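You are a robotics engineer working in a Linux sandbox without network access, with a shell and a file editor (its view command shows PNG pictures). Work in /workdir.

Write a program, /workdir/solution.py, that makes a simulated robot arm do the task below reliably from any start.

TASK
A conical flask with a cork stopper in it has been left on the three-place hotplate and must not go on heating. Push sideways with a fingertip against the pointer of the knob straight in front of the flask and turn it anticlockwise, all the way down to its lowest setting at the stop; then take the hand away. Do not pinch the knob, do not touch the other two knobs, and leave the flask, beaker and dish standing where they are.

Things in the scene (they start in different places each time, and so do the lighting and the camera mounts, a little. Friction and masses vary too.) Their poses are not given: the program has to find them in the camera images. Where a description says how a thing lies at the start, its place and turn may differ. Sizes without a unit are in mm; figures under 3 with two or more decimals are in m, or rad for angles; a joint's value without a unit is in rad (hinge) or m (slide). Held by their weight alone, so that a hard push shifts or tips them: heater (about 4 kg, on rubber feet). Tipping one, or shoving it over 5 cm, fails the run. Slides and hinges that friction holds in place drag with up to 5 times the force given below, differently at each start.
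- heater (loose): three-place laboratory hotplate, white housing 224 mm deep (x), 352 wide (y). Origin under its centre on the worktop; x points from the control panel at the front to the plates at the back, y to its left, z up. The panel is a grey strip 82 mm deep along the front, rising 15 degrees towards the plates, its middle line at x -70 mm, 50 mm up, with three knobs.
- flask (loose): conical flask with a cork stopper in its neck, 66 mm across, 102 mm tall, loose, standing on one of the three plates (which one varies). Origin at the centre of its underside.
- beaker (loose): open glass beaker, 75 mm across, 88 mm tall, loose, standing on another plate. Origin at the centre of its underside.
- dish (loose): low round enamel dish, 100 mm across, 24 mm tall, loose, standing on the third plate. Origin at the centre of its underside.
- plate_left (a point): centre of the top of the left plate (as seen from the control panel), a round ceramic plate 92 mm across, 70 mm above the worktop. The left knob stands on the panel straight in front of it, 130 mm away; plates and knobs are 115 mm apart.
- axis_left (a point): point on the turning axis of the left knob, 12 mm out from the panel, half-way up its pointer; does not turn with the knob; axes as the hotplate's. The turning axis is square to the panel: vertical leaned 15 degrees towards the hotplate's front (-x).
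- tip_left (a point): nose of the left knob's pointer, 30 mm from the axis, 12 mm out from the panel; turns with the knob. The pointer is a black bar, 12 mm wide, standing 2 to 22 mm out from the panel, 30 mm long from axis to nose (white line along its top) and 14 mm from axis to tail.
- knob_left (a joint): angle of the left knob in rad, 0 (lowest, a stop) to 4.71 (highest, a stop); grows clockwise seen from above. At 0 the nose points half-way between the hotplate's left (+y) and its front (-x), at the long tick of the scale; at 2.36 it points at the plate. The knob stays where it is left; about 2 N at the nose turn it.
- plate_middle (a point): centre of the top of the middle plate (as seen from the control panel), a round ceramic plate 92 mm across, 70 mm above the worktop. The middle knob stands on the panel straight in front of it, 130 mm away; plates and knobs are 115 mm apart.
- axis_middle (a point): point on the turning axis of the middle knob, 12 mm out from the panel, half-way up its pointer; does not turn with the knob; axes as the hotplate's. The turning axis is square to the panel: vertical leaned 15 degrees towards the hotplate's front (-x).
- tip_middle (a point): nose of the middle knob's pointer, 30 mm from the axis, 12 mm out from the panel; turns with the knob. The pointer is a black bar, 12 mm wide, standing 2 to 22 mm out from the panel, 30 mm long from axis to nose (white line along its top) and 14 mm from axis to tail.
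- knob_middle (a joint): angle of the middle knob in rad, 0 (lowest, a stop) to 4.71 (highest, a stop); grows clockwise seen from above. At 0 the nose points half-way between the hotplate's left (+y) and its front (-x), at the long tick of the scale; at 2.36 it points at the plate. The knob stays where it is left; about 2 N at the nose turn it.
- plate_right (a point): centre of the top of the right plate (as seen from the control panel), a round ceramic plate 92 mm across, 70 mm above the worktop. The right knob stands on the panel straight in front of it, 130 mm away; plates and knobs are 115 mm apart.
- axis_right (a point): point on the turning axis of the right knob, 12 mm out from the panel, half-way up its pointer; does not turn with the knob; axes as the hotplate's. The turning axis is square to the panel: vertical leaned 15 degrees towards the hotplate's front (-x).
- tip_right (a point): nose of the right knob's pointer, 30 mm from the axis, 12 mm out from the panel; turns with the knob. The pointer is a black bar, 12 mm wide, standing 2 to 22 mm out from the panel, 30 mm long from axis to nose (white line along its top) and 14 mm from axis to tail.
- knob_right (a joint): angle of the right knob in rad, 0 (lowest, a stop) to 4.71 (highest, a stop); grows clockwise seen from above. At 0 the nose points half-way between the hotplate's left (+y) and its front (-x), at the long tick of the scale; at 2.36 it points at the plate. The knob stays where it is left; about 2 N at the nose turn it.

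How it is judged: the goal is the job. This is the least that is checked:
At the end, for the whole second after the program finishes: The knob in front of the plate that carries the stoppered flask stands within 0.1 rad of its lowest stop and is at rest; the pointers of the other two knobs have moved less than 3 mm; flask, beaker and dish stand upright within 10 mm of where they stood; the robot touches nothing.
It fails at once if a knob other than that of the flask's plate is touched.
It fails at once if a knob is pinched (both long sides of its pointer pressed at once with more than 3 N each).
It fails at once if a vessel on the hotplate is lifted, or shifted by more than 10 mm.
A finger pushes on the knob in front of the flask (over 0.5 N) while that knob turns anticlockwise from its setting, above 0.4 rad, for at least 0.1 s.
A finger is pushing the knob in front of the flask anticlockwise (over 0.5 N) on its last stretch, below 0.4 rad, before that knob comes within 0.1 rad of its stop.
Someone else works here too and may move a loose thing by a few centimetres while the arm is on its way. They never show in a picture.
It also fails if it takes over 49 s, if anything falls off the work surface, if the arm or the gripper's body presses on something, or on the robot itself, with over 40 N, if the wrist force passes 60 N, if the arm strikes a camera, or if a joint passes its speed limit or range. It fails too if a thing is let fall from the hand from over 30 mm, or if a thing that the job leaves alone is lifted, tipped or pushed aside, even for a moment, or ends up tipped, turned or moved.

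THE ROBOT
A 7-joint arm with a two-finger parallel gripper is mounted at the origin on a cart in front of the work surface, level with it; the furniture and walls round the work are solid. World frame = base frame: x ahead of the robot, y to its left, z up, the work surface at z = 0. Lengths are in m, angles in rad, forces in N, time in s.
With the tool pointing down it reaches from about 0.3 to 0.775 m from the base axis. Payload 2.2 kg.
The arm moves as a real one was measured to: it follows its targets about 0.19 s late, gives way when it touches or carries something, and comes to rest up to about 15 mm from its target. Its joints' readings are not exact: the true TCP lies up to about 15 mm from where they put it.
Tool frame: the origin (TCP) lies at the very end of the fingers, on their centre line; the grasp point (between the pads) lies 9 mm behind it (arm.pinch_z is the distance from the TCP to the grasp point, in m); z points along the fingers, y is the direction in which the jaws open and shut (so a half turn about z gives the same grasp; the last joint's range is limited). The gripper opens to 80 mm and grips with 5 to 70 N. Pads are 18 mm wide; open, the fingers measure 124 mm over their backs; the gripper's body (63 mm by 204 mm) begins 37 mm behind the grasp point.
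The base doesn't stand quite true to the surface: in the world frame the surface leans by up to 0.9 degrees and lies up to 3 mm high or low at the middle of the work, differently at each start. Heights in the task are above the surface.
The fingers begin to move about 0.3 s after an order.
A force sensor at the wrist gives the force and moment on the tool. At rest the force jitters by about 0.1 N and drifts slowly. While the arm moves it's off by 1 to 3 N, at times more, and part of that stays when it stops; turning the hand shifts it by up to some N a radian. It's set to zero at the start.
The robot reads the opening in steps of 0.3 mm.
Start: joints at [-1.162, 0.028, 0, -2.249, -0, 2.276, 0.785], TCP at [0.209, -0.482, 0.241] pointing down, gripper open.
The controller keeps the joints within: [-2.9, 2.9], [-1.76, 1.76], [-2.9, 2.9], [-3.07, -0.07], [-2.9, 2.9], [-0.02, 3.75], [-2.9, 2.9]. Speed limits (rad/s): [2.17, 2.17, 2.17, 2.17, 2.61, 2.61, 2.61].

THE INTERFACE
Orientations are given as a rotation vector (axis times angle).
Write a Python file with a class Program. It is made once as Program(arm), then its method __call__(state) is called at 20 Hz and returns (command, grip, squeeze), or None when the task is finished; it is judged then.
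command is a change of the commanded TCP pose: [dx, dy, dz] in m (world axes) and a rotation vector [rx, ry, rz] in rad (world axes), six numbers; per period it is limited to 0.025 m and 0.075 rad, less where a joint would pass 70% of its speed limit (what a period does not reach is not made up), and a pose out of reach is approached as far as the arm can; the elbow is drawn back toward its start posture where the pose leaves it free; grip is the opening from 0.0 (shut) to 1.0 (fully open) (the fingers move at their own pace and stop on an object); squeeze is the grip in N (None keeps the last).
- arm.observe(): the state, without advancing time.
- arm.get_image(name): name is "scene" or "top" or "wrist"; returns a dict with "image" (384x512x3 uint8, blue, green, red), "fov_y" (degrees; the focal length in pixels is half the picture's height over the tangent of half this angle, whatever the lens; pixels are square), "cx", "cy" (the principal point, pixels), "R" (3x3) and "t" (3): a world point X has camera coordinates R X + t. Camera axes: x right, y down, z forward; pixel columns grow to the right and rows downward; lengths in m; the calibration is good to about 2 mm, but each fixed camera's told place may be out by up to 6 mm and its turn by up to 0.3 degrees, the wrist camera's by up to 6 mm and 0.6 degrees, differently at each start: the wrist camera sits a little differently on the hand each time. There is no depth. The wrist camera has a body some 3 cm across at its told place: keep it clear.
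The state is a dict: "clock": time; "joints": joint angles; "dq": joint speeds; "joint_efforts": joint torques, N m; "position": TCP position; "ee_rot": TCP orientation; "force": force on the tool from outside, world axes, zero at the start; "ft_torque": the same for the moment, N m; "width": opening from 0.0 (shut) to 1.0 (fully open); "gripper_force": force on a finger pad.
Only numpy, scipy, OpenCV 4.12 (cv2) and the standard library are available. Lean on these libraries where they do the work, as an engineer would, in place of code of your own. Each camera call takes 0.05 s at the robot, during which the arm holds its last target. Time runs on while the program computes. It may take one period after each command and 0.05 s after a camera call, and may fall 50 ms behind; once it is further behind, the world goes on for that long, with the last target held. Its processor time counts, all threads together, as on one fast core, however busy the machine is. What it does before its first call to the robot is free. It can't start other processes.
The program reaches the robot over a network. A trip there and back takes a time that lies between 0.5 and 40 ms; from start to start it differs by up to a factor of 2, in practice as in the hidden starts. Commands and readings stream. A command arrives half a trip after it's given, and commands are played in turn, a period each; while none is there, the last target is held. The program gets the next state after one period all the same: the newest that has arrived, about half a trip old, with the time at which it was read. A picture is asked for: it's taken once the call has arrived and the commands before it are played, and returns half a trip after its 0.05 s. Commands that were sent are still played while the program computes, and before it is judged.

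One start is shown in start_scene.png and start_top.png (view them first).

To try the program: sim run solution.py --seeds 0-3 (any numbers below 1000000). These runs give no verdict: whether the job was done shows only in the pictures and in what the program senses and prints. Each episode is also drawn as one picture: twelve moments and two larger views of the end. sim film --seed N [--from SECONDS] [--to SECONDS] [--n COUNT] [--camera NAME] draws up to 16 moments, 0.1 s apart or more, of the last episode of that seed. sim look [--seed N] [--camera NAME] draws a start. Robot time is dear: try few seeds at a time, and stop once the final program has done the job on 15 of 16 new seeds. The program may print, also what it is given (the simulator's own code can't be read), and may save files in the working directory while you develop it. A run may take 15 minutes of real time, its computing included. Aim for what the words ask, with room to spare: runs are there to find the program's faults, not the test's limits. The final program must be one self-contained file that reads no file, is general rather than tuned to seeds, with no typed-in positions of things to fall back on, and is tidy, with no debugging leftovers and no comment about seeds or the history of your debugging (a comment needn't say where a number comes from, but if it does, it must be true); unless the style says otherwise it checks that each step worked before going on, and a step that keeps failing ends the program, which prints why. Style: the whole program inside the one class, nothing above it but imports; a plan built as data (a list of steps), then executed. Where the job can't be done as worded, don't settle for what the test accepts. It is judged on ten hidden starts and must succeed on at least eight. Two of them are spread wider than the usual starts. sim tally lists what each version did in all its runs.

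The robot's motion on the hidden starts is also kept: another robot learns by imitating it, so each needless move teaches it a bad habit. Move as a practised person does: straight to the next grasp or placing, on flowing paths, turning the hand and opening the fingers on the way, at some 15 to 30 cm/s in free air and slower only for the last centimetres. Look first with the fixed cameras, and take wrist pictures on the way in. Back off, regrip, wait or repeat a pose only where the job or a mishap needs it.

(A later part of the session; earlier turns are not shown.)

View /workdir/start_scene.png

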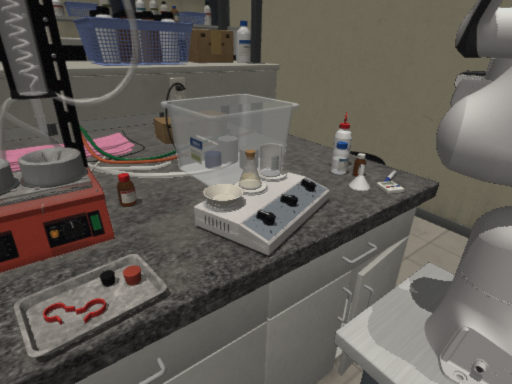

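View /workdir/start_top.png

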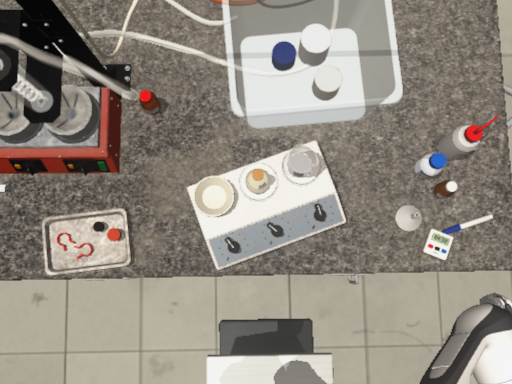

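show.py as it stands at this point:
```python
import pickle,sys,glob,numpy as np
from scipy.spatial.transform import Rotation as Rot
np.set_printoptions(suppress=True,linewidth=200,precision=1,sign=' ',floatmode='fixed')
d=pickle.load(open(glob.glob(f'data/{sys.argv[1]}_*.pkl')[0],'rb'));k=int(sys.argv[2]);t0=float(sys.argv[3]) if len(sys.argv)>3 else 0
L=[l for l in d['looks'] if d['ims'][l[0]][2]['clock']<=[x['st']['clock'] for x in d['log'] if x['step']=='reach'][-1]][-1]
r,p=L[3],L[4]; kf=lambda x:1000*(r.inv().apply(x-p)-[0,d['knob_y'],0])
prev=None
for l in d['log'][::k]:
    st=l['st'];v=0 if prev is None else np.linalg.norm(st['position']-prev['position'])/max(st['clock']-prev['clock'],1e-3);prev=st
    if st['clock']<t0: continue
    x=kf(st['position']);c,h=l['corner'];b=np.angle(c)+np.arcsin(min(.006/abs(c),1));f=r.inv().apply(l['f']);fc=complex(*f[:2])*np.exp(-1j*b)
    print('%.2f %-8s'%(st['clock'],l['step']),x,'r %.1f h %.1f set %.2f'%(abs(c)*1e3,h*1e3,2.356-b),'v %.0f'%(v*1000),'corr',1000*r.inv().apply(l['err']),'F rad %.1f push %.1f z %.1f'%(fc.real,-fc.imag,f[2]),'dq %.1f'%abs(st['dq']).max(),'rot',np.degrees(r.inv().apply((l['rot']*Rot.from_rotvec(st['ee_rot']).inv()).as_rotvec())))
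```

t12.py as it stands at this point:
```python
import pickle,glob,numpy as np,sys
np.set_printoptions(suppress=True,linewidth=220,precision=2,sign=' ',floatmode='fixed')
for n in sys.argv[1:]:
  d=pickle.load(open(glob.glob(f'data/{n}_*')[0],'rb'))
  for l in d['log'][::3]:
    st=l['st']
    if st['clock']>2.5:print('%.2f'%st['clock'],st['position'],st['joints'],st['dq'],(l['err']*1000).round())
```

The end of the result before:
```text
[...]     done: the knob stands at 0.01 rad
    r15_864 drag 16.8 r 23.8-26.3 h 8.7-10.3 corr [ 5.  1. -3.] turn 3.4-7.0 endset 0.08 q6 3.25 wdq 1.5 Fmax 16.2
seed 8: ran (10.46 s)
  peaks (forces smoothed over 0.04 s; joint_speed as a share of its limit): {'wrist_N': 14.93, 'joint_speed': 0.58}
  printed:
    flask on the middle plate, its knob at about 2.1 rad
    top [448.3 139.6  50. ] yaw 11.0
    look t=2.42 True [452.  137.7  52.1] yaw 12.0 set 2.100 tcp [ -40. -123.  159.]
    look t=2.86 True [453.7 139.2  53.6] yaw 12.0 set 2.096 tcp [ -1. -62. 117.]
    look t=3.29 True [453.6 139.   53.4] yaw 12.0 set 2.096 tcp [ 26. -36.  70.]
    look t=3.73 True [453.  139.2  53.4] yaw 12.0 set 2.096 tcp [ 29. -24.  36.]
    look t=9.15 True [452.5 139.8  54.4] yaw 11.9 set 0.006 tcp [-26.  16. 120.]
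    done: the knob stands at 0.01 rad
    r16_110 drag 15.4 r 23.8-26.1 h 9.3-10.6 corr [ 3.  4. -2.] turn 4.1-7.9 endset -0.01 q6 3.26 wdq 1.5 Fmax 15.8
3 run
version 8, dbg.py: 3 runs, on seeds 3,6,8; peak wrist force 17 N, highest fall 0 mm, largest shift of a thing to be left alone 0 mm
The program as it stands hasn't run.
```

```bash
cd /workdir; python3 show.py r15 2 3.2; python3 show.py r14 2 2.9;  sed -i "s/if st\['clock'\]>2.5:/if l['step']=='withdraw':/" t12.py; python3 t12.py r14 r15 r16
```

```text
3.27 reach    [ 23.2 -32.3  29.6] r 25.2 h 29.7 set 2.81 v 28 corr [ 4.1 -0.5 -3.6] F rad -0.1 push 0.3 z 0.3 dq 0.1 rot [-0.4 -0.5 -0.3]
3.37 reach    [ 23.3 -32.6  26.8] r 25.5 h 26.9 set 2.82 v 28 corr [ 4.0  0.1 -3.7] F rad -0.2 push 0.0 z 0.6 dq 0.1 rot [-0.4 -0.5 -0.3]
3.47 turn     [ 23.1 -32.7  23.5] r 25.4 h 23.6 set 2.82 v 33 corr [ 4.0  0.1 -3.7] F rad 0.1 push 0.2 z 0.4 dq 0.1 rot [-0.3 -0.5 -0.4]
3.57 turn     [ 22.8 -32.4  19.7] r 25.0 h 19.8 set 2.82 v 38 corr [ 4.0  0.1 -3.7] F rad -0.1 push 0.6 z 0.0 dq 0.1 rot [-0.3 -0.5 -0.4]
3.67 turn     [ 22.6 -31.6  16.5] r 24.3 h 16.6 set 2.79 v 33 corr [ 4.0  0.1 -3.7] F rad -0.5 push 0.6 z 0.1 dq 0.1 rot [-0.4 -0.6 -0.4]
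3.77 turn     [ 23.0 -30.4  14.2] r 23.9 h 14.3 set 2.74 v 26 corr [ 4.0  0.1 -3.7] F rad -0.3 push 0.4 z 0.5 dq 0.1 rot [-0.4 -0.6 -0.4]
3.87 turn     [ 23.8 -28.9  12.3] r 23.7 h 12.5 set 2.67 v 25 corr [ 4.0  0.1 -3.7] F rad -0.4 push 0.2 z -0.3 dq 0.1 rot [-0.4 -0.6 -0.4]
3.97 turn     [ 24.8 -27.3  10.7] r 23.7 h 10.9 set 2.59 v 25 corr [ 4.0  0.1 -3.7] F rad -0.2 push -0.3 z -0.1 dq 0.1 rot [-0.4 -0.6 -0.5]
4.07 turn     [ 25.8 -25.8   9.8] r 24.0 h 9.9 set 2.51 v 21 corr [ 4.0  0.1 -3.7] F rad -0.3 push 0.1 z 0.2 dq 0.1 rot [-0.5 -0.6  0.0]
4.17 turn     [ 26.7 -24.4   9.4] r 24.3 h 9.6 set 2.45 v 17 corr [ 4.0  0.1 -3.7] F rad -0.2 push 0.0 z 0.1 dq 0.1 rot [-0.5 -0.6  1.4]
4.27 turn     [ 27.6 -23.1   9.3] r 24.7 h 9.5 set 2.39 v 16 corr [ 4.0  0.1 -3.7] F rad -0.6 push 1.0 z 0.4 dq 0.1 rot [-0.5 -0.6  2.5]
4.37 turn     [ 27.8 -22.9   9.3] r 24.7 h 9.4 set 2.39 v 3 corr [ 4.0  0.1 -3.7] F rad -1.7 push 2.1 z 0.1 dq 0.1 rot [-0.4 -0.6  4.8]
4.47 turn     [ 28.1 -22.7   9.3] r 24.7 h 9.4 set 2.38 v 4 corr [ 4.0  0.1 -3.7] F rad -3.1 push 3.8 z 0.8 dq 0.2 rot [-0.3 -0.7  6.0]
4.57 turn     [ 28.6 -22.4   9.2] r 24.7 h 9.4 set 2.38 v 5 corr [ 4.0  0.1 -3.7] F rad -3.4 push 5.0 z 1.2 dq 0.2 rot [-0.2 -0.7  4.4]
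4.67 turn     [ 29.0 -22.2   9.3] r 24.6 h 9.4 set 2.37 v 5 corr [ 4.0  0.1 -3.7] F rad -3.7 push 6.3 z 1.4 dq 0.1 rot [-0.1 -0.8  2.7]
4.77 turn     [ 29.2 -22.0   9.3] r 24.5 h 9.4 set 2.37 v 3 corr [ 4.0  0.1 -3.7] F rad -3.1 push 7.7 z 0.7 dq 0.1 rot [ 0.0 -0.7  2.0]
4.87 turn     [ 29.2 -21.9   9.4] r 24.5 h 9.4 set 2.37 v 1 corr [ 4.0  0.1 -3.7] F rad -1.9 push 7.8 z 0.1 dq 0.1 rot [ 0.2 -0.5  1.8]
4.97 turn     [ 29.2 -21.8   9.5] r 24.4 h 9.4 set 2.36 v 2 corr [ 4.0  0.1 -3.7] F rad -1.1 push 9.3 z -0.3 dq 0.1 rot [ 0.4 -0.2  1.7]
5.07 turn     [ 29.3 -21.4   9.5] r 24.4 h 9.4 set 2.34 v 4 corr [ 4.0  0.1 -3.7] F rad -0.3 push 10.3 z -0.3 dq 0.1 rot [ 0.6  0.0  1.8]
5.17 turn     [ 29.7 -20.2   9.6] r 24.4 h 9.4 set 2.30 v 12 corr [ 4.0  0.1 -3.7] F rad 0.0 push 10.7 z -0.4 dq 0.1 rot [ 0.7  0.3  2.6]
5.27 turn     [ 30.2 -18.4   9.6] r 24.5 h 9.3 set 2.22 v 19 corr [ 4.0  0.1 -3.7] F rad -0.4 push 11.4 z 0.2 dq 0.1 rot [ 0.8  0.6  3.8]
5.37 turn     [ 30.7 -15.9   9.6] r 24.7 h 9.2 set 2.13 v 25 corr [ 4.0  0.1 -3.7] F rad -0.4 push 11.3 z 1.7 dq 0.1 rot [ 0.9  0.9  5.3]
5.47 turn     [ 31.1 -13.4   9.5] r 24.9 h 9.1 set 2.03 v 26 corr [ 4.0  0.1 -3.7] F rad -0.1 push 11.2 z 3.5 dq 0.2 rot [ 1.1  1.1  6.4]
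5.57 turn     [ 31.3 -11.1   9.5] r 25.0 h 9.0 set 1.95 v 22 corr [ 4.0  0.1 -3.7] F rad 0.2 push 11.7 z 3.9 dq 0.2 rot [ 1.2  1.4  6.7]
5.67 turn     [31.5 -9.0  9.6] r 25.1 h 9.0 set 1.87 v 21 corr [ 4.0  0.1 -3.7] F rad 1.0 push 11.7 z 3.8 dq 0.2 rot [ 1.3  1.7  6.5]
5.77 turn     [31.5 -6.5  9.6] r 25.3 h 9.0 set 1.78 v 25 corr [ 4.0  0.1 -3.7] F rad 0.4 push 11.3 z 5.0 dq 0.2 rot [ 1.4  2.0  6.6]
5.87 turn     [31.2 -3.8  9.5] r 25.5 h 8.9 set 1.68 v 27 corr [ 4.0  0.1 -3.7] F rad 0.5 push 11.7 z 5.2 dq 0.2 rot [ 1.4  2.3  7.0]
5.97 turn     [30.5 -0.9  9.6] r 25.6 h 8.9 set 1.57 v 30 corr [ 4.0  0.1 -3.7] F rad 0.9 push 11.8 z 4.3 dq 0.2 rot [  1.3   2.5  10.0]
6.07 turn     [ 29.4   2.0   9.7] r 25.8 h 9.0 set 1.45 v 31 corr [ 4.0  0.1 -3.7] F rad 1.0 push 11.9 z 3.9 dq 0.3 rot [  1.1   2.7  13.5]
6.17 turn     [ 28.3   4.9   9.8] r 25.8 h 9.0 set 1.34 v 31 corr [ 4.0  0.1 -3.7] F rad 1.9 push 12.2 z 2.9 dq 0.4 rot [  0.9   2.9  15.4]
6.27 turn     [ 27.3   7.7   9.8] r 25.8 h 9.0 set 1.23 v 30 corr [ 4.0  0.1 -3.7] F rad 3.1 push 12.3 z 3.7 dq 0.5 rot [  0.8   3.0  15.7]
6.37 turn     [ 26.2  10.4   9.8] r 25.8 h 8.9 set 1.12 v 29 corr [ 4.0  0.1 -3.7] F rad 3.6 push 12.4 z 3.4 dq 0.6 rot [  0.6   3.1  15.4]
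6.47 turn     [ 24.7  13.1   9.8] r 25.9 h 8.9 set 1.01 v 31 corr [ 4.0  0.1 -3.7] F rad 3.6 push 12.7 z 3.4 dq 0.6 rot [  0.5   3.2  15.5]
6.57 turn     [ 22.5  15.8   9.7] r 26.0 h 8.9 set 0.88 v 35 corr [ 4.0  0.1 -3.7] F rad 2.9 push 12.6 z 4.2 dq 0.6 rot [  0.3   3.2  16.5]
6.67 turn     [ 19.4  18.3   9.7] r 26.1 h 8.8 set 0.73 v 40 corr [ 4.0  0.1 -3.7] F rad 2.7 push 12.6 z 4.6 dq 0.6 rot [  0.1   3.2  16.5]
6.77 turn     [ 15.7  20.3   9.6] r 26.1 h 8.8 set 0.56 v 42 corr [ 4.0  0.1 -3.7] F rad 3.0 push 13.0 z 4.6 dq 0.7 rot [-0.0  3.0 15.1]
6.87 turn     [ 11.4  21.6   9.5] r 26.2 h 8.7 set 0.37 v 45 corr [ 4.0  0.1 -3.7] F rad 1.8 push 12.7 z 5.9 dq 0.6 rot [-0.2  2.8 14.3]
6.97 turn     [  7.0  21.8   9.5] r 26.3 h 8.7 set 0.19 v 44 corr [ 4.0  0.1 -3.7] F rad 0.5 push 12.0 z 6.3 dq 0.6 rot [-0.3  2.6 16.3]
7.07 withdraw [  3.7  21.5   9.5] r 26.2 h 8.8 set 0.04 v 32 corr [ 4.0  0.1 -3.7] F rad 0.1 push 16.8 z 3.0 dq 0.7 rot [-0.4  2.4 13.7]
7.17 withdraw [  3.7  23.2  10.0] r 26.1 h 9.3 set 0.04 v 18 corr [ 4.0  0.1 -3.7] F rad -2.3 push 15.2 z -5.3 dq 0.7 rot [-0.4  2.5  7.6]
7.27 withdraw [  3.9  24.7   9.9] r 26.1 h 9.1 set 0.05 v 15 corr [ 4.0  0.1 -3.7] F rad 0.6 push 9.6 z -0.5 dq 0.4 rot [-0.9  1.5  3.4]
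7.37 withdraw [  4.5  25.7   9.6] r 26.3 h 8.9 set 0.08 v 12 corr [ 4.0  0.1 -3.7] F rad -0.2 push 0.2 z 2.2 dq 0.2 rot [-1.4 -0.7  1.8]
7.47 withdraw [  7.1  27.2  11.8] r 26.5 h 11.2 set 0.19 v 37 corr [ 4.0  0.1 -3.7] F rad -0.9 push -1.3 z -1.0 dq 0.7 rot [-1.9 -2.6  1.1]
7.57 withdraw [ 12.3  28.8  21.5] r 26.6 h 20.5 set 0.40 v 111 corr [ 4.0  0.1 -3.7] F rad -1.1 push -0.9 z -0.4 dq 1.2 rot [-2.6 -2.9  0.8]
7.67 withdraw [ 14.1  27.9  34.3] r 25.4 h 33.0 set 0.46 v 130 corr [ 4.0  0.1 -3.7] F rad -0.7 push 0.1 z 0.1 dq 1.4 rot [-3.0 -2.8  0.7]
7.77 withdraw [ 12.4  25.8  45.9] r 23.5 h 44.3 set 0.36 v 119 corr [ 4.0  0.1 -3.7] F rad -1.1 push -0.7 z 0.9 dq 1.5 rot [-3.1 -3.0  0.7]
7.87 withdraw [  9.1  24.4  54.7] r 22.9 h 52.9 set 0.20 v 95 corr [ 4.0  0.1 -3.7] F rad -0.7 push -1.1 z 1.1 dq 1.5 rot [-3.1 -3.3  0.7]
7.97 withdraw [  6.0  23.9  61.3] r 23.7 h 59.4 set 0.08 v 73 corr [ 4.0  0.1 -3.7] F rad -0.6 push -1.3 z 0.4 dq 1.5 rot [-3.2 -3.6  0.9]
8.07 withdraw [  3.5  23.8  66.8] r 24.8 h 64.8 set -0.00 v 60 corr [ 4.0  0.1 -3.7] F rad -0.2 push -1.6 z -0.2 dq 1.5 rot [-3.3 -3.8  1.1]
8.17 withdraw [  1.3  23.4  71.8] r 25.5 h 69.7 set -0.08 v 55 corr [ 4.0  0.1 -3.7] F rad -0.3 push -0.9 z 0.2 dq 1.5 rot [-3.2 -3.9  0.6]
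2.92 reach    [ 32.3 -13.4  27.1] r 24.3 h 27.3 set 2.06 v 31 corr [ 4.0 -1.9 -3.9] F rad -0.3 push 0.2 z 0.1 dq 0.1 rot [-0.3 -0.5 -0.4]
3.02 turn     [ 32.3 -13.4  24.4] r 24.3 h 24.6 set 2.06 v 27 corr [ 3.9 -1.9 -3.9] F rad -0.1 push 0.2 z 0.5 dq 0.1 rot [-0.4 -0.5 -0.4]
3.12 turn     [ 32.2 -13.7  21.1] r 24.3 h 21.3 set 2.07 v 33 corr [ 3.9 -1.9 -3.9] F rad -0.2 push -0.3 z 0.3 dq 0.1 rot [-0.3 -0.6 -0.3]
3.23 turn     [ 31.9 -13.6  17.9] r 24.0 h 18.1 set 2.06 v 32 corr [ 3.9 -1.9 -3.9] F rad 0.0 push 0.5 z 0.4 dq 0.1 rot [-0.4 -0.6 -0.3]
3.33 turn     [ 31.7 -12.9  15.4] r 23.9 h 15.6 set 2.03 v 26 corr [ 3.9 -1.9 -3.9] F rad -0.1 push 0.2 z 0.3 dq 0.1 rot [-0.4 -0.6 -0.3]
3.42 turn     [ 31.7 -11.7  13.3] r 23.9 h 13.5 set 1.98 v 24 corr [ 3.9 -1.9 -3.9] F rad -0.3 push -0.2 z 0.2 dq 0.1 rot [-0.4 -0.6 -0.4]
3.52 turn     [ 31.7 -10.3  11.5] r 24.2 h 11.6 set 1.92 v 24 corr [ 3.9 -1.9 -3.9] F rad -0.1 push 0.1 z 0.1 dq 0.0 rot [-0.4 -0.5 -0.4]
3.62 turn     [31.9 -9.0 10.1] r 24.5 h 10.2 set 1.88 v 19 corr [ 3.9 -1.9 -3.9] F rad -0.2 push -0.1 z 0.0 dq 0.0 rot [-0.5 -0.5 -0.5]
3.73 turn     [32.3 -7.9  9.3] r 25.2 h 9.5 set 1.84 v 14 corr [ 3.9 -1.9 -3.9] F rad -0.0 push -0.3 z 0.4 dq 0.0 rot [-0.5 -0.5 -0.6]
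3.83 turn     [32.8 -6.9  8.9] r 25.9 h 9.0 set 1.82 v 12 corr [ 3.9 -1.9 -3.9] F rad -0.1 push -0.1 z 0.2 dq 0.0 rot [-0.5 -0.4 -0.2]
3.92 turn     [33.4 -6.1  8.7] r 26.8 h 8.9 set 1.81 v 10 corr [ 3.9 -1.9 -3.9] F rad 0.3 push -0.2 z 0.4 dq 0.0 rot [-0.5 -0.4  0.3]
4.03 turn     [33.8 -5.3  8.6] r 27.4 h 8.8 set 1.79 v 9 corr [ 3.9 -1.9 -3.9] F rad 0.0 push 0.1 z 0.3 dq 0.0 rot [-0.5 -0.4  0.6]
4.12 turn     [33.5 -4.4  8.4] r 27.3 h 8.6 set 1.75 v 10 corr [ 3.9 -1.9 -3.9] F rad -0.0 push -0.0 z 0.5 dq 0.1 rot [-0.5 -0.3  1.1]
4.22 turn     [32.4 -3.6  8.1] r 26.5 h 8.3 set 1.71 v 13 corr [ 3.9 -1.9 -3.9] F rad 0.4 push -0.0 z 0.4 dq 0.1 rot [-0.5 -0.4  1.7]
4.33 turn     [32.2 -3.5  8.2] r 26.3 h 8.3 set 1.70 v 3 corr [ 3.9 -1.9 -3.9] F rad 0.4 push 1.0 z 0.0 dq 0.1 rot [-0.4 -0.3  1.5]
4.42 turn     [32.2 -3.3  8.4] r 26.3 h 8.5 set 1.69 v 2 corr [ 3.9 -1.9 -3.9] F rad 0.5 push 1.4 z -0.4 dq 0.1 rot [-0.3 -0.2  1.2]
4.53 turn     [32.2 -3.2  8.5] r 26.2 h 8.6 set 1.69 v 2 corr [ 3.9 -1.9 -3.9] F rad 0.7 push 2.2 z -0.4 dq 0.1 rot [-0.3 -0.1  4.1]
4.62 turn     [32.2 -3.1  8.7] r 26.2 h 8.7 set 1.68 v 2 corr [ 3.9 -1.9 -3.9] F rad 0.5 push 2.6 z -1.3 dq 0.1 rot [-0.2  0.0  5.4]
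4.72 turn     [32.4 -2.5  8.8] r 26.1 h 8.8 set 1.67 v 7 corr [ 3.9 -1.9 -3.9] F rad 1.2 push 3.2 z -2.2 dq 0.2 rot [-0.1  0.1  4.2]
4.83 turn     [32.2 -1.2  8.8] r 26.1 h 8.8 set 1.62 v 13 corr [ 3.9 -1.9 -3.9] F rad 1.9 push 3.6 z -1.6 dq 0.1 rot [-0.0  0.2  4.8]
4.92 turn     [ 31.6   0.6   8.7] r 26.1 h 8.6 set 1.55 v 19 corr [ 3.9 -1.9 -3.9] F rad 2.1 push 4.2 z -0.8 dq 0.1 rot [ 0.0  0.4  7.1]
5.03 turn     [ 30.8   2.6   8.6] r 26.2 h 8.4 set 1.47 v 22 corr [ 3.9 -1.9 -3.9] F rad 2.4 push 4.7 z 0.6 dq 0.2 rot [ 0.1  0.6  9.1]
5.12 turn     [ 30.0   4.8   8.5] r 26.2 h 8.3 set 1.39 v 23 corr [ 3.9 -1.9 -3.9] F rad 3.0 push 5.0 z 1.7 dq 0.3 rot [  0.1   0.7  10.5]
5.22 turn     [ 29.0   7.1   8.4] r 26.2 h 8.2 set 1.29 v 25 corr [ 3.9 -1.9 -3.9] F rad 2.9 push 5.2 z 2.2 dq 0.4 rot [  0.0   0.8  11.6]
5.33 turn     [ 27.7   9.6   8.3] r 26.1 h 8.1 set 1.19 v 28 corr [ 3.9 -1.9 -3.9] F rad 4.0 push 5.7 z 2.8 dq 0.4 rot [-0.1  0.9 12.7]
5.42 turn     [ 26.1  12.0   8.1] r 26.0 h 7.9 set 1.08 v 30 corr [ 3.9 -1.9 -3.9] F rad 5.0 push 5.5 z 3.5 dq 0.5 rot [-0.1  0.9 13.8]
5.53 turn     [ 24.0  14.4   8.0] r 25.9 h 7.8 set 0.96 v 32 corr [ 3.9 -1.9 -3.9] F rad 5.3 push 5.9 z 3.2 dq 0.6 rot [-0.3  0.8 15.1]
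5.62 turn     [ 21.3  16.7   7.8] r 25.7 h 7.6 set 0.82 v 35 corr [ 3.9 -1.9 -3.9] F rad 5.4 push 6.3 z 3.7 dq 0.6 rot [-0.4  0.7 16.6]
5.72 turn     [ 18.1  18.7   7.5] r 25.5 h 7.4 set 0.66 v 38 corr [ 3.9 -1.9 -3.9] F rad 5.7 push 6.5 z 5.4 dq 0.7 rot [-0.5  0.5 15.3]
5.83 turn     [ 14.3  20.3   7.3] r 25.3 h 7.2 set 0.48 v 42 corr [ 3.9 -1.9 -3.9] F rad 5.8 push 7.0 z 4.6 dq 0.7 rot [-0.6  0.3 14.0]
5.92 turn     [  9.8  21.0   7.2] r 25.4 h 7.2 set 0.29 v 45 corr [ 3.9 -1.9 -3.9] F rad 5.4 push 6.1 z 4.2 dq 0.6 rot [-0.7  0.0 14.6]
6.03 turn     [  5.5  20.7   7.1] r 25.4 h 7.1 set 0.10 v 43 corr [ 3.9 -1.9 -3.9] F rad 3.5 push 5.5 z 3.5 dq 0.6 rot [-0.7 -0.2 16.9]
6.12 withdraw [  4.7  21.8   7.5] r 25.3 h 7.5 set 0.06 v 14 corr [ 3.9 -1.9 -3.9] F rad 1.6 push 7.0 z -2.9 dq 0.7 rot [-0.7 -0.2 11.4]
6.22 withdraw [  4.7  23.6   7.4] r 25.4 h 7.5 set 0.06 v 18 corr [ 3.9 -1.9 -3.9] F rad 2.9 push 4.8 z -1.1 dq 0.5 rot [-1.4 -1.4  5.7]
6.33 withdraw [  5.2  24.7   7.3] r 25.5 h 7.4 set 0.08 v 12 corr [ 3.9 -1.9 -3.9] F rad 1.3 push 0.8 z -0.1 dq 0.3 rot [-2.2 -3.1  3.2]
6.42 withdraw [  8.2  23.9  11.3] r 23.1 h 11.1 set 0.16 v 50 corr [ 3.9 -1.9 -3.9] F rad -0.4 push -0.0 z -1.6 dq 0.5 rot [-2.8 -3.9  2.0]
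6.53 withdraw [ 12.0  22.4  24.0] r 20.4 h 23.3 set 0.27 v 133 corr [ 3.9 -1.9 -3.9] F rad 0.3 push -0.2 z -0.5 dq 1.1 rot [-3.2 -3.6  1.3]
6.62 withdraw [ 11.3  19.3  41.0] r 17.4 h 39.9 set 0.13 v 173 corr [ 3.9 -1.9 -3.9] F rad 0.3 push 0.8 z 0.7 dq 1.5 rot [-3.4 -3.1  1.1]
6.72 withdraw [  6.9  15.8  56.9] r 16.1 h 55.6 set -0.22 v 169 corr [ 3.9 -1.9 -3.9] F rad -0.1 push 0.2 z 0.4 dq 1.5 rot [-3.3 -3.0  1.0]
6.83 withdraw [  1.6  14.0  69.6] r 18.5 h 68.0 set -0.47 v 139 corr [ 3.9 -1.9 -3.9] F rad 0.5 push -0.7 z 0.2 dq 1.5 rot [-3.1 -3.0  0.9]
6.92 withdraw [-3.1 13.9 79.5] r 22.3 h 77.8 set -0.54 v 110 corr [ 3.9 -1.9 -3.9] F rad 0.1 push -0.2 z 0.3 dq 1.5 rot [-3.1 -3.1  0.8]
7.03 withdraw [-7.0 14.2 87.9] r 25.9 h 86.0 set -0.57 v 93 corr [ 3.9 -1.9 -3.9] F rad -0.1 push -0.6 z -0.1 dq 1.5 rot [-3.1 -3.0  0.8]
7.12 withdraw [-10.6  14.1  95.7] r 29.1 h 93.7 set -0.60 v 85 corr [ 3.9 -1.9 -3.9] F rad 0.0 push -0.1 z -0.6 dq 1.5 rot [-2.9 -2.8  0.9]
6.08 [ 0.43 -0.23  0.06] [-0.99  0.38  0.43 -2.56 -0.09  3.12 -0.66] [-0.14 -0.00  0.11 -0.03 -0.40  0.02 -0.62] [ 5.00 -2.00 -3.00]
6.22 [ 0.43 -0.23  0.06] [-1.00  0.38  0.43 -2.56 -0.15  3.12 -0.76] [-0.00  0.01 -0.01  0.00 -0.25 -0.01 -0.49] [ 5.00 -2.00 -3.00]
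6.38 [ 0.44 -0.22  0.06] [-1.00  0.38  0.44 -2.56 -0.16  3.12 -0.81] [-0.17 -0.07  0.17 -0.01  0.00  0.03 -0.25] [ 5.00 -2.00 -3.00]
6.53 [ 0.44 -0.23  0.08] [-1.10  0.35  0.53 -2.58 -0.16  3.14 -0.85] [-1.15 -0.34  1.05 -0.29  0.12  0.09 -0.32] [ 5.00 -2.00 -3.00]
6.67 [ 0.43 -0.23  0.10] [-1.31  0.29  0.72 -2.63 -0.14  3.14 -0.90] [-1.52 -0.37  1.37 -0.36  0.15  0.03 -0.31] [ 5.00 -2.00 -3.00]
6.83 [ 0.42 -0.23  0.12] [-1.54  0.24  0.93 -2.69 -0.12  3.15 -0.94] [-1.53 -0.23  1.42 -0.30  0.09  0.01 -0.20] [ 5.00 -2.00 -3.00]
6.97 [ 0.41 -0.23  0.13] [-1.77  0.22  1.14 -2.73 -0.11  3.15 -0.96] [-1.51 -0.10  1.42 -0.24  0.00  0.00 -0.09] [ 5.00 -2.00 -3.00]
7.12 [ 0.40 -0.23  0.14] [-1.99  0.21  1.35 -2.76 -0.11  3.15 -0.97] [-1.48 -0.03  1.38 -0.20 -0.00  0.00 -0.04] [ 5.00 -2.00 -3.00]
7.07 [ 0.45 -0.05  0.07] [-0.48  0.28  0.26 -2.70 -0.36  3.25 -0.20] [-0.12  0.00  0.05 -0.00 -0.44  0.05 -0.65] [ 5.00  1.00 -3.00]
7.22 [ 0.45 -0.04  0.07] [-0.50  0.28  0.27 -2.70 -0.42  3.25 -0.31] [-0.11  0.03  0.08  0.02 -0.20 -0.00 -0.56] [ 5.00  1.00 -3.00]
7.37 [ 0.45 -0.04  0.07] [-0.50  0.28  0.28 -2.69 -0.42  3.25 -0.36] [-0.02 -0.01  0.08  0.08  0.00 -0.23 -0.15] [ 5.00  1.00 -3.00]
7.52 [ 0.45 -0.04  0.08] [-0.57  0.27  0.35 -2.69 -0.41  3.23 -0.39] [-0.92 -0.23  0.96 -0.11  0.19 -0.02 -0.25] [ 5.00  1.00 -3.00]
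7.67 [ 0.45 -0.04  0.09] [-0.75  0.22  0.53 -2.72 -0.38  3.22 -0.42] [-1.45 -0.33  1.38 -0.26  0.14 -0.00 -0.23] [ 5.00  1.00 -3.00]
7.82 [ 0.45 -0.04  0.11] [-0.98  0.18  0.74 -2.76 -0.37  3.22 -0.45] [-1.53 -0.23  1.45 -0.24 -0.00  0.00 -0.09] [ 5.00  1.00 -3.00]
7.97 [ 0.44 -0.05  0.12] [-1.21  0.15  0.96 -2.79 -0.37  3.22 -0.46] [-1.51 -0.11  1.45 -0.18  0.00 -0.01 -0.02] [ 5.00  1.00 -3.00]
8.12 [ 0.43 -0.05  0.13] [-1.43  0.14  1.18 -2.82 -0.38  3.22 -0.46] [-1.50 -0.05  1.41 -0.13 -0.19 -0.02 -0.00] [ 5.00  1.00 -3.00]
7.97 [ 0.45  0.16  0.06] [ 0.50  0.33 -0.27 -2.59 -0.74  3.26  0.39] [ 0.02  0.00  0.00 -0.03  0.15  0.04 -0.18] [ 3.00  4.00 -2.00]
8.12 [ 0.45  0.16  0.06] [ 0.50  0.33 -0.27 -2.60 -0.71  3.26  0.36] [-0.06 -0.00  0.12 -0.02  0.30 -0.03 -0.24] [ 3.00  4.00 -2.00]
8.28 [ 0.45  0.17  0.06] [ 0.46  0.32 -0.21 -2.59 -0.66  3.22  0.32] [-0.30 -0.09  0.42  0.03  0.31 -0.33 -0.24] [ 3.00  4.00 -2.00]
8.43 [ 0.45  0.17  0.07] [ 0.47  0.29 -0.22 -2.60 -0.65  3.21  0.31] [ 0.42 -0.40 -0.49 -0.24 -0.09 -0.00  0.00] [ 3.00  4.00 -2.00]
8.57 [ 0.44  0.16  0.10] [ 0.58  0.21 -0.36 -2.65 -0.74  3.21  0.37] [ 0.97 -0.63 -1.22 -0.35 -1.19  0.00  0.88] [ 3.00  4.00 -2.00]
8.72 [ 0.43  0.15  0.12] [ 0.69  0.11 -0.51 -2.70 -0.95  3.21  0.53] [ 0.35 -0.66 -0.57 -0.28 -1.40 -0.10  1.12] [ 3.00  4.00 -2.00]
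8.88 [ 0.41  0.15  0.14] [ 0.70  0.01 -0.54 -2.74 -1.11  3.18  0.66] [-0.12 -0.58 -0.01 -0.26 -0.74 -0.19  0.55] [ 3.00  4.00 -2.00]
9.03 [ 0.40  0.15  0.15] [ 0.67 -0.06 -0.53 -2.78 -1.19  3.16  0.71] [-0.22 -0.47  0.10 -0.23 -0.29 -0.12  0.13] [ 3.00  4.00 -2.00]
```

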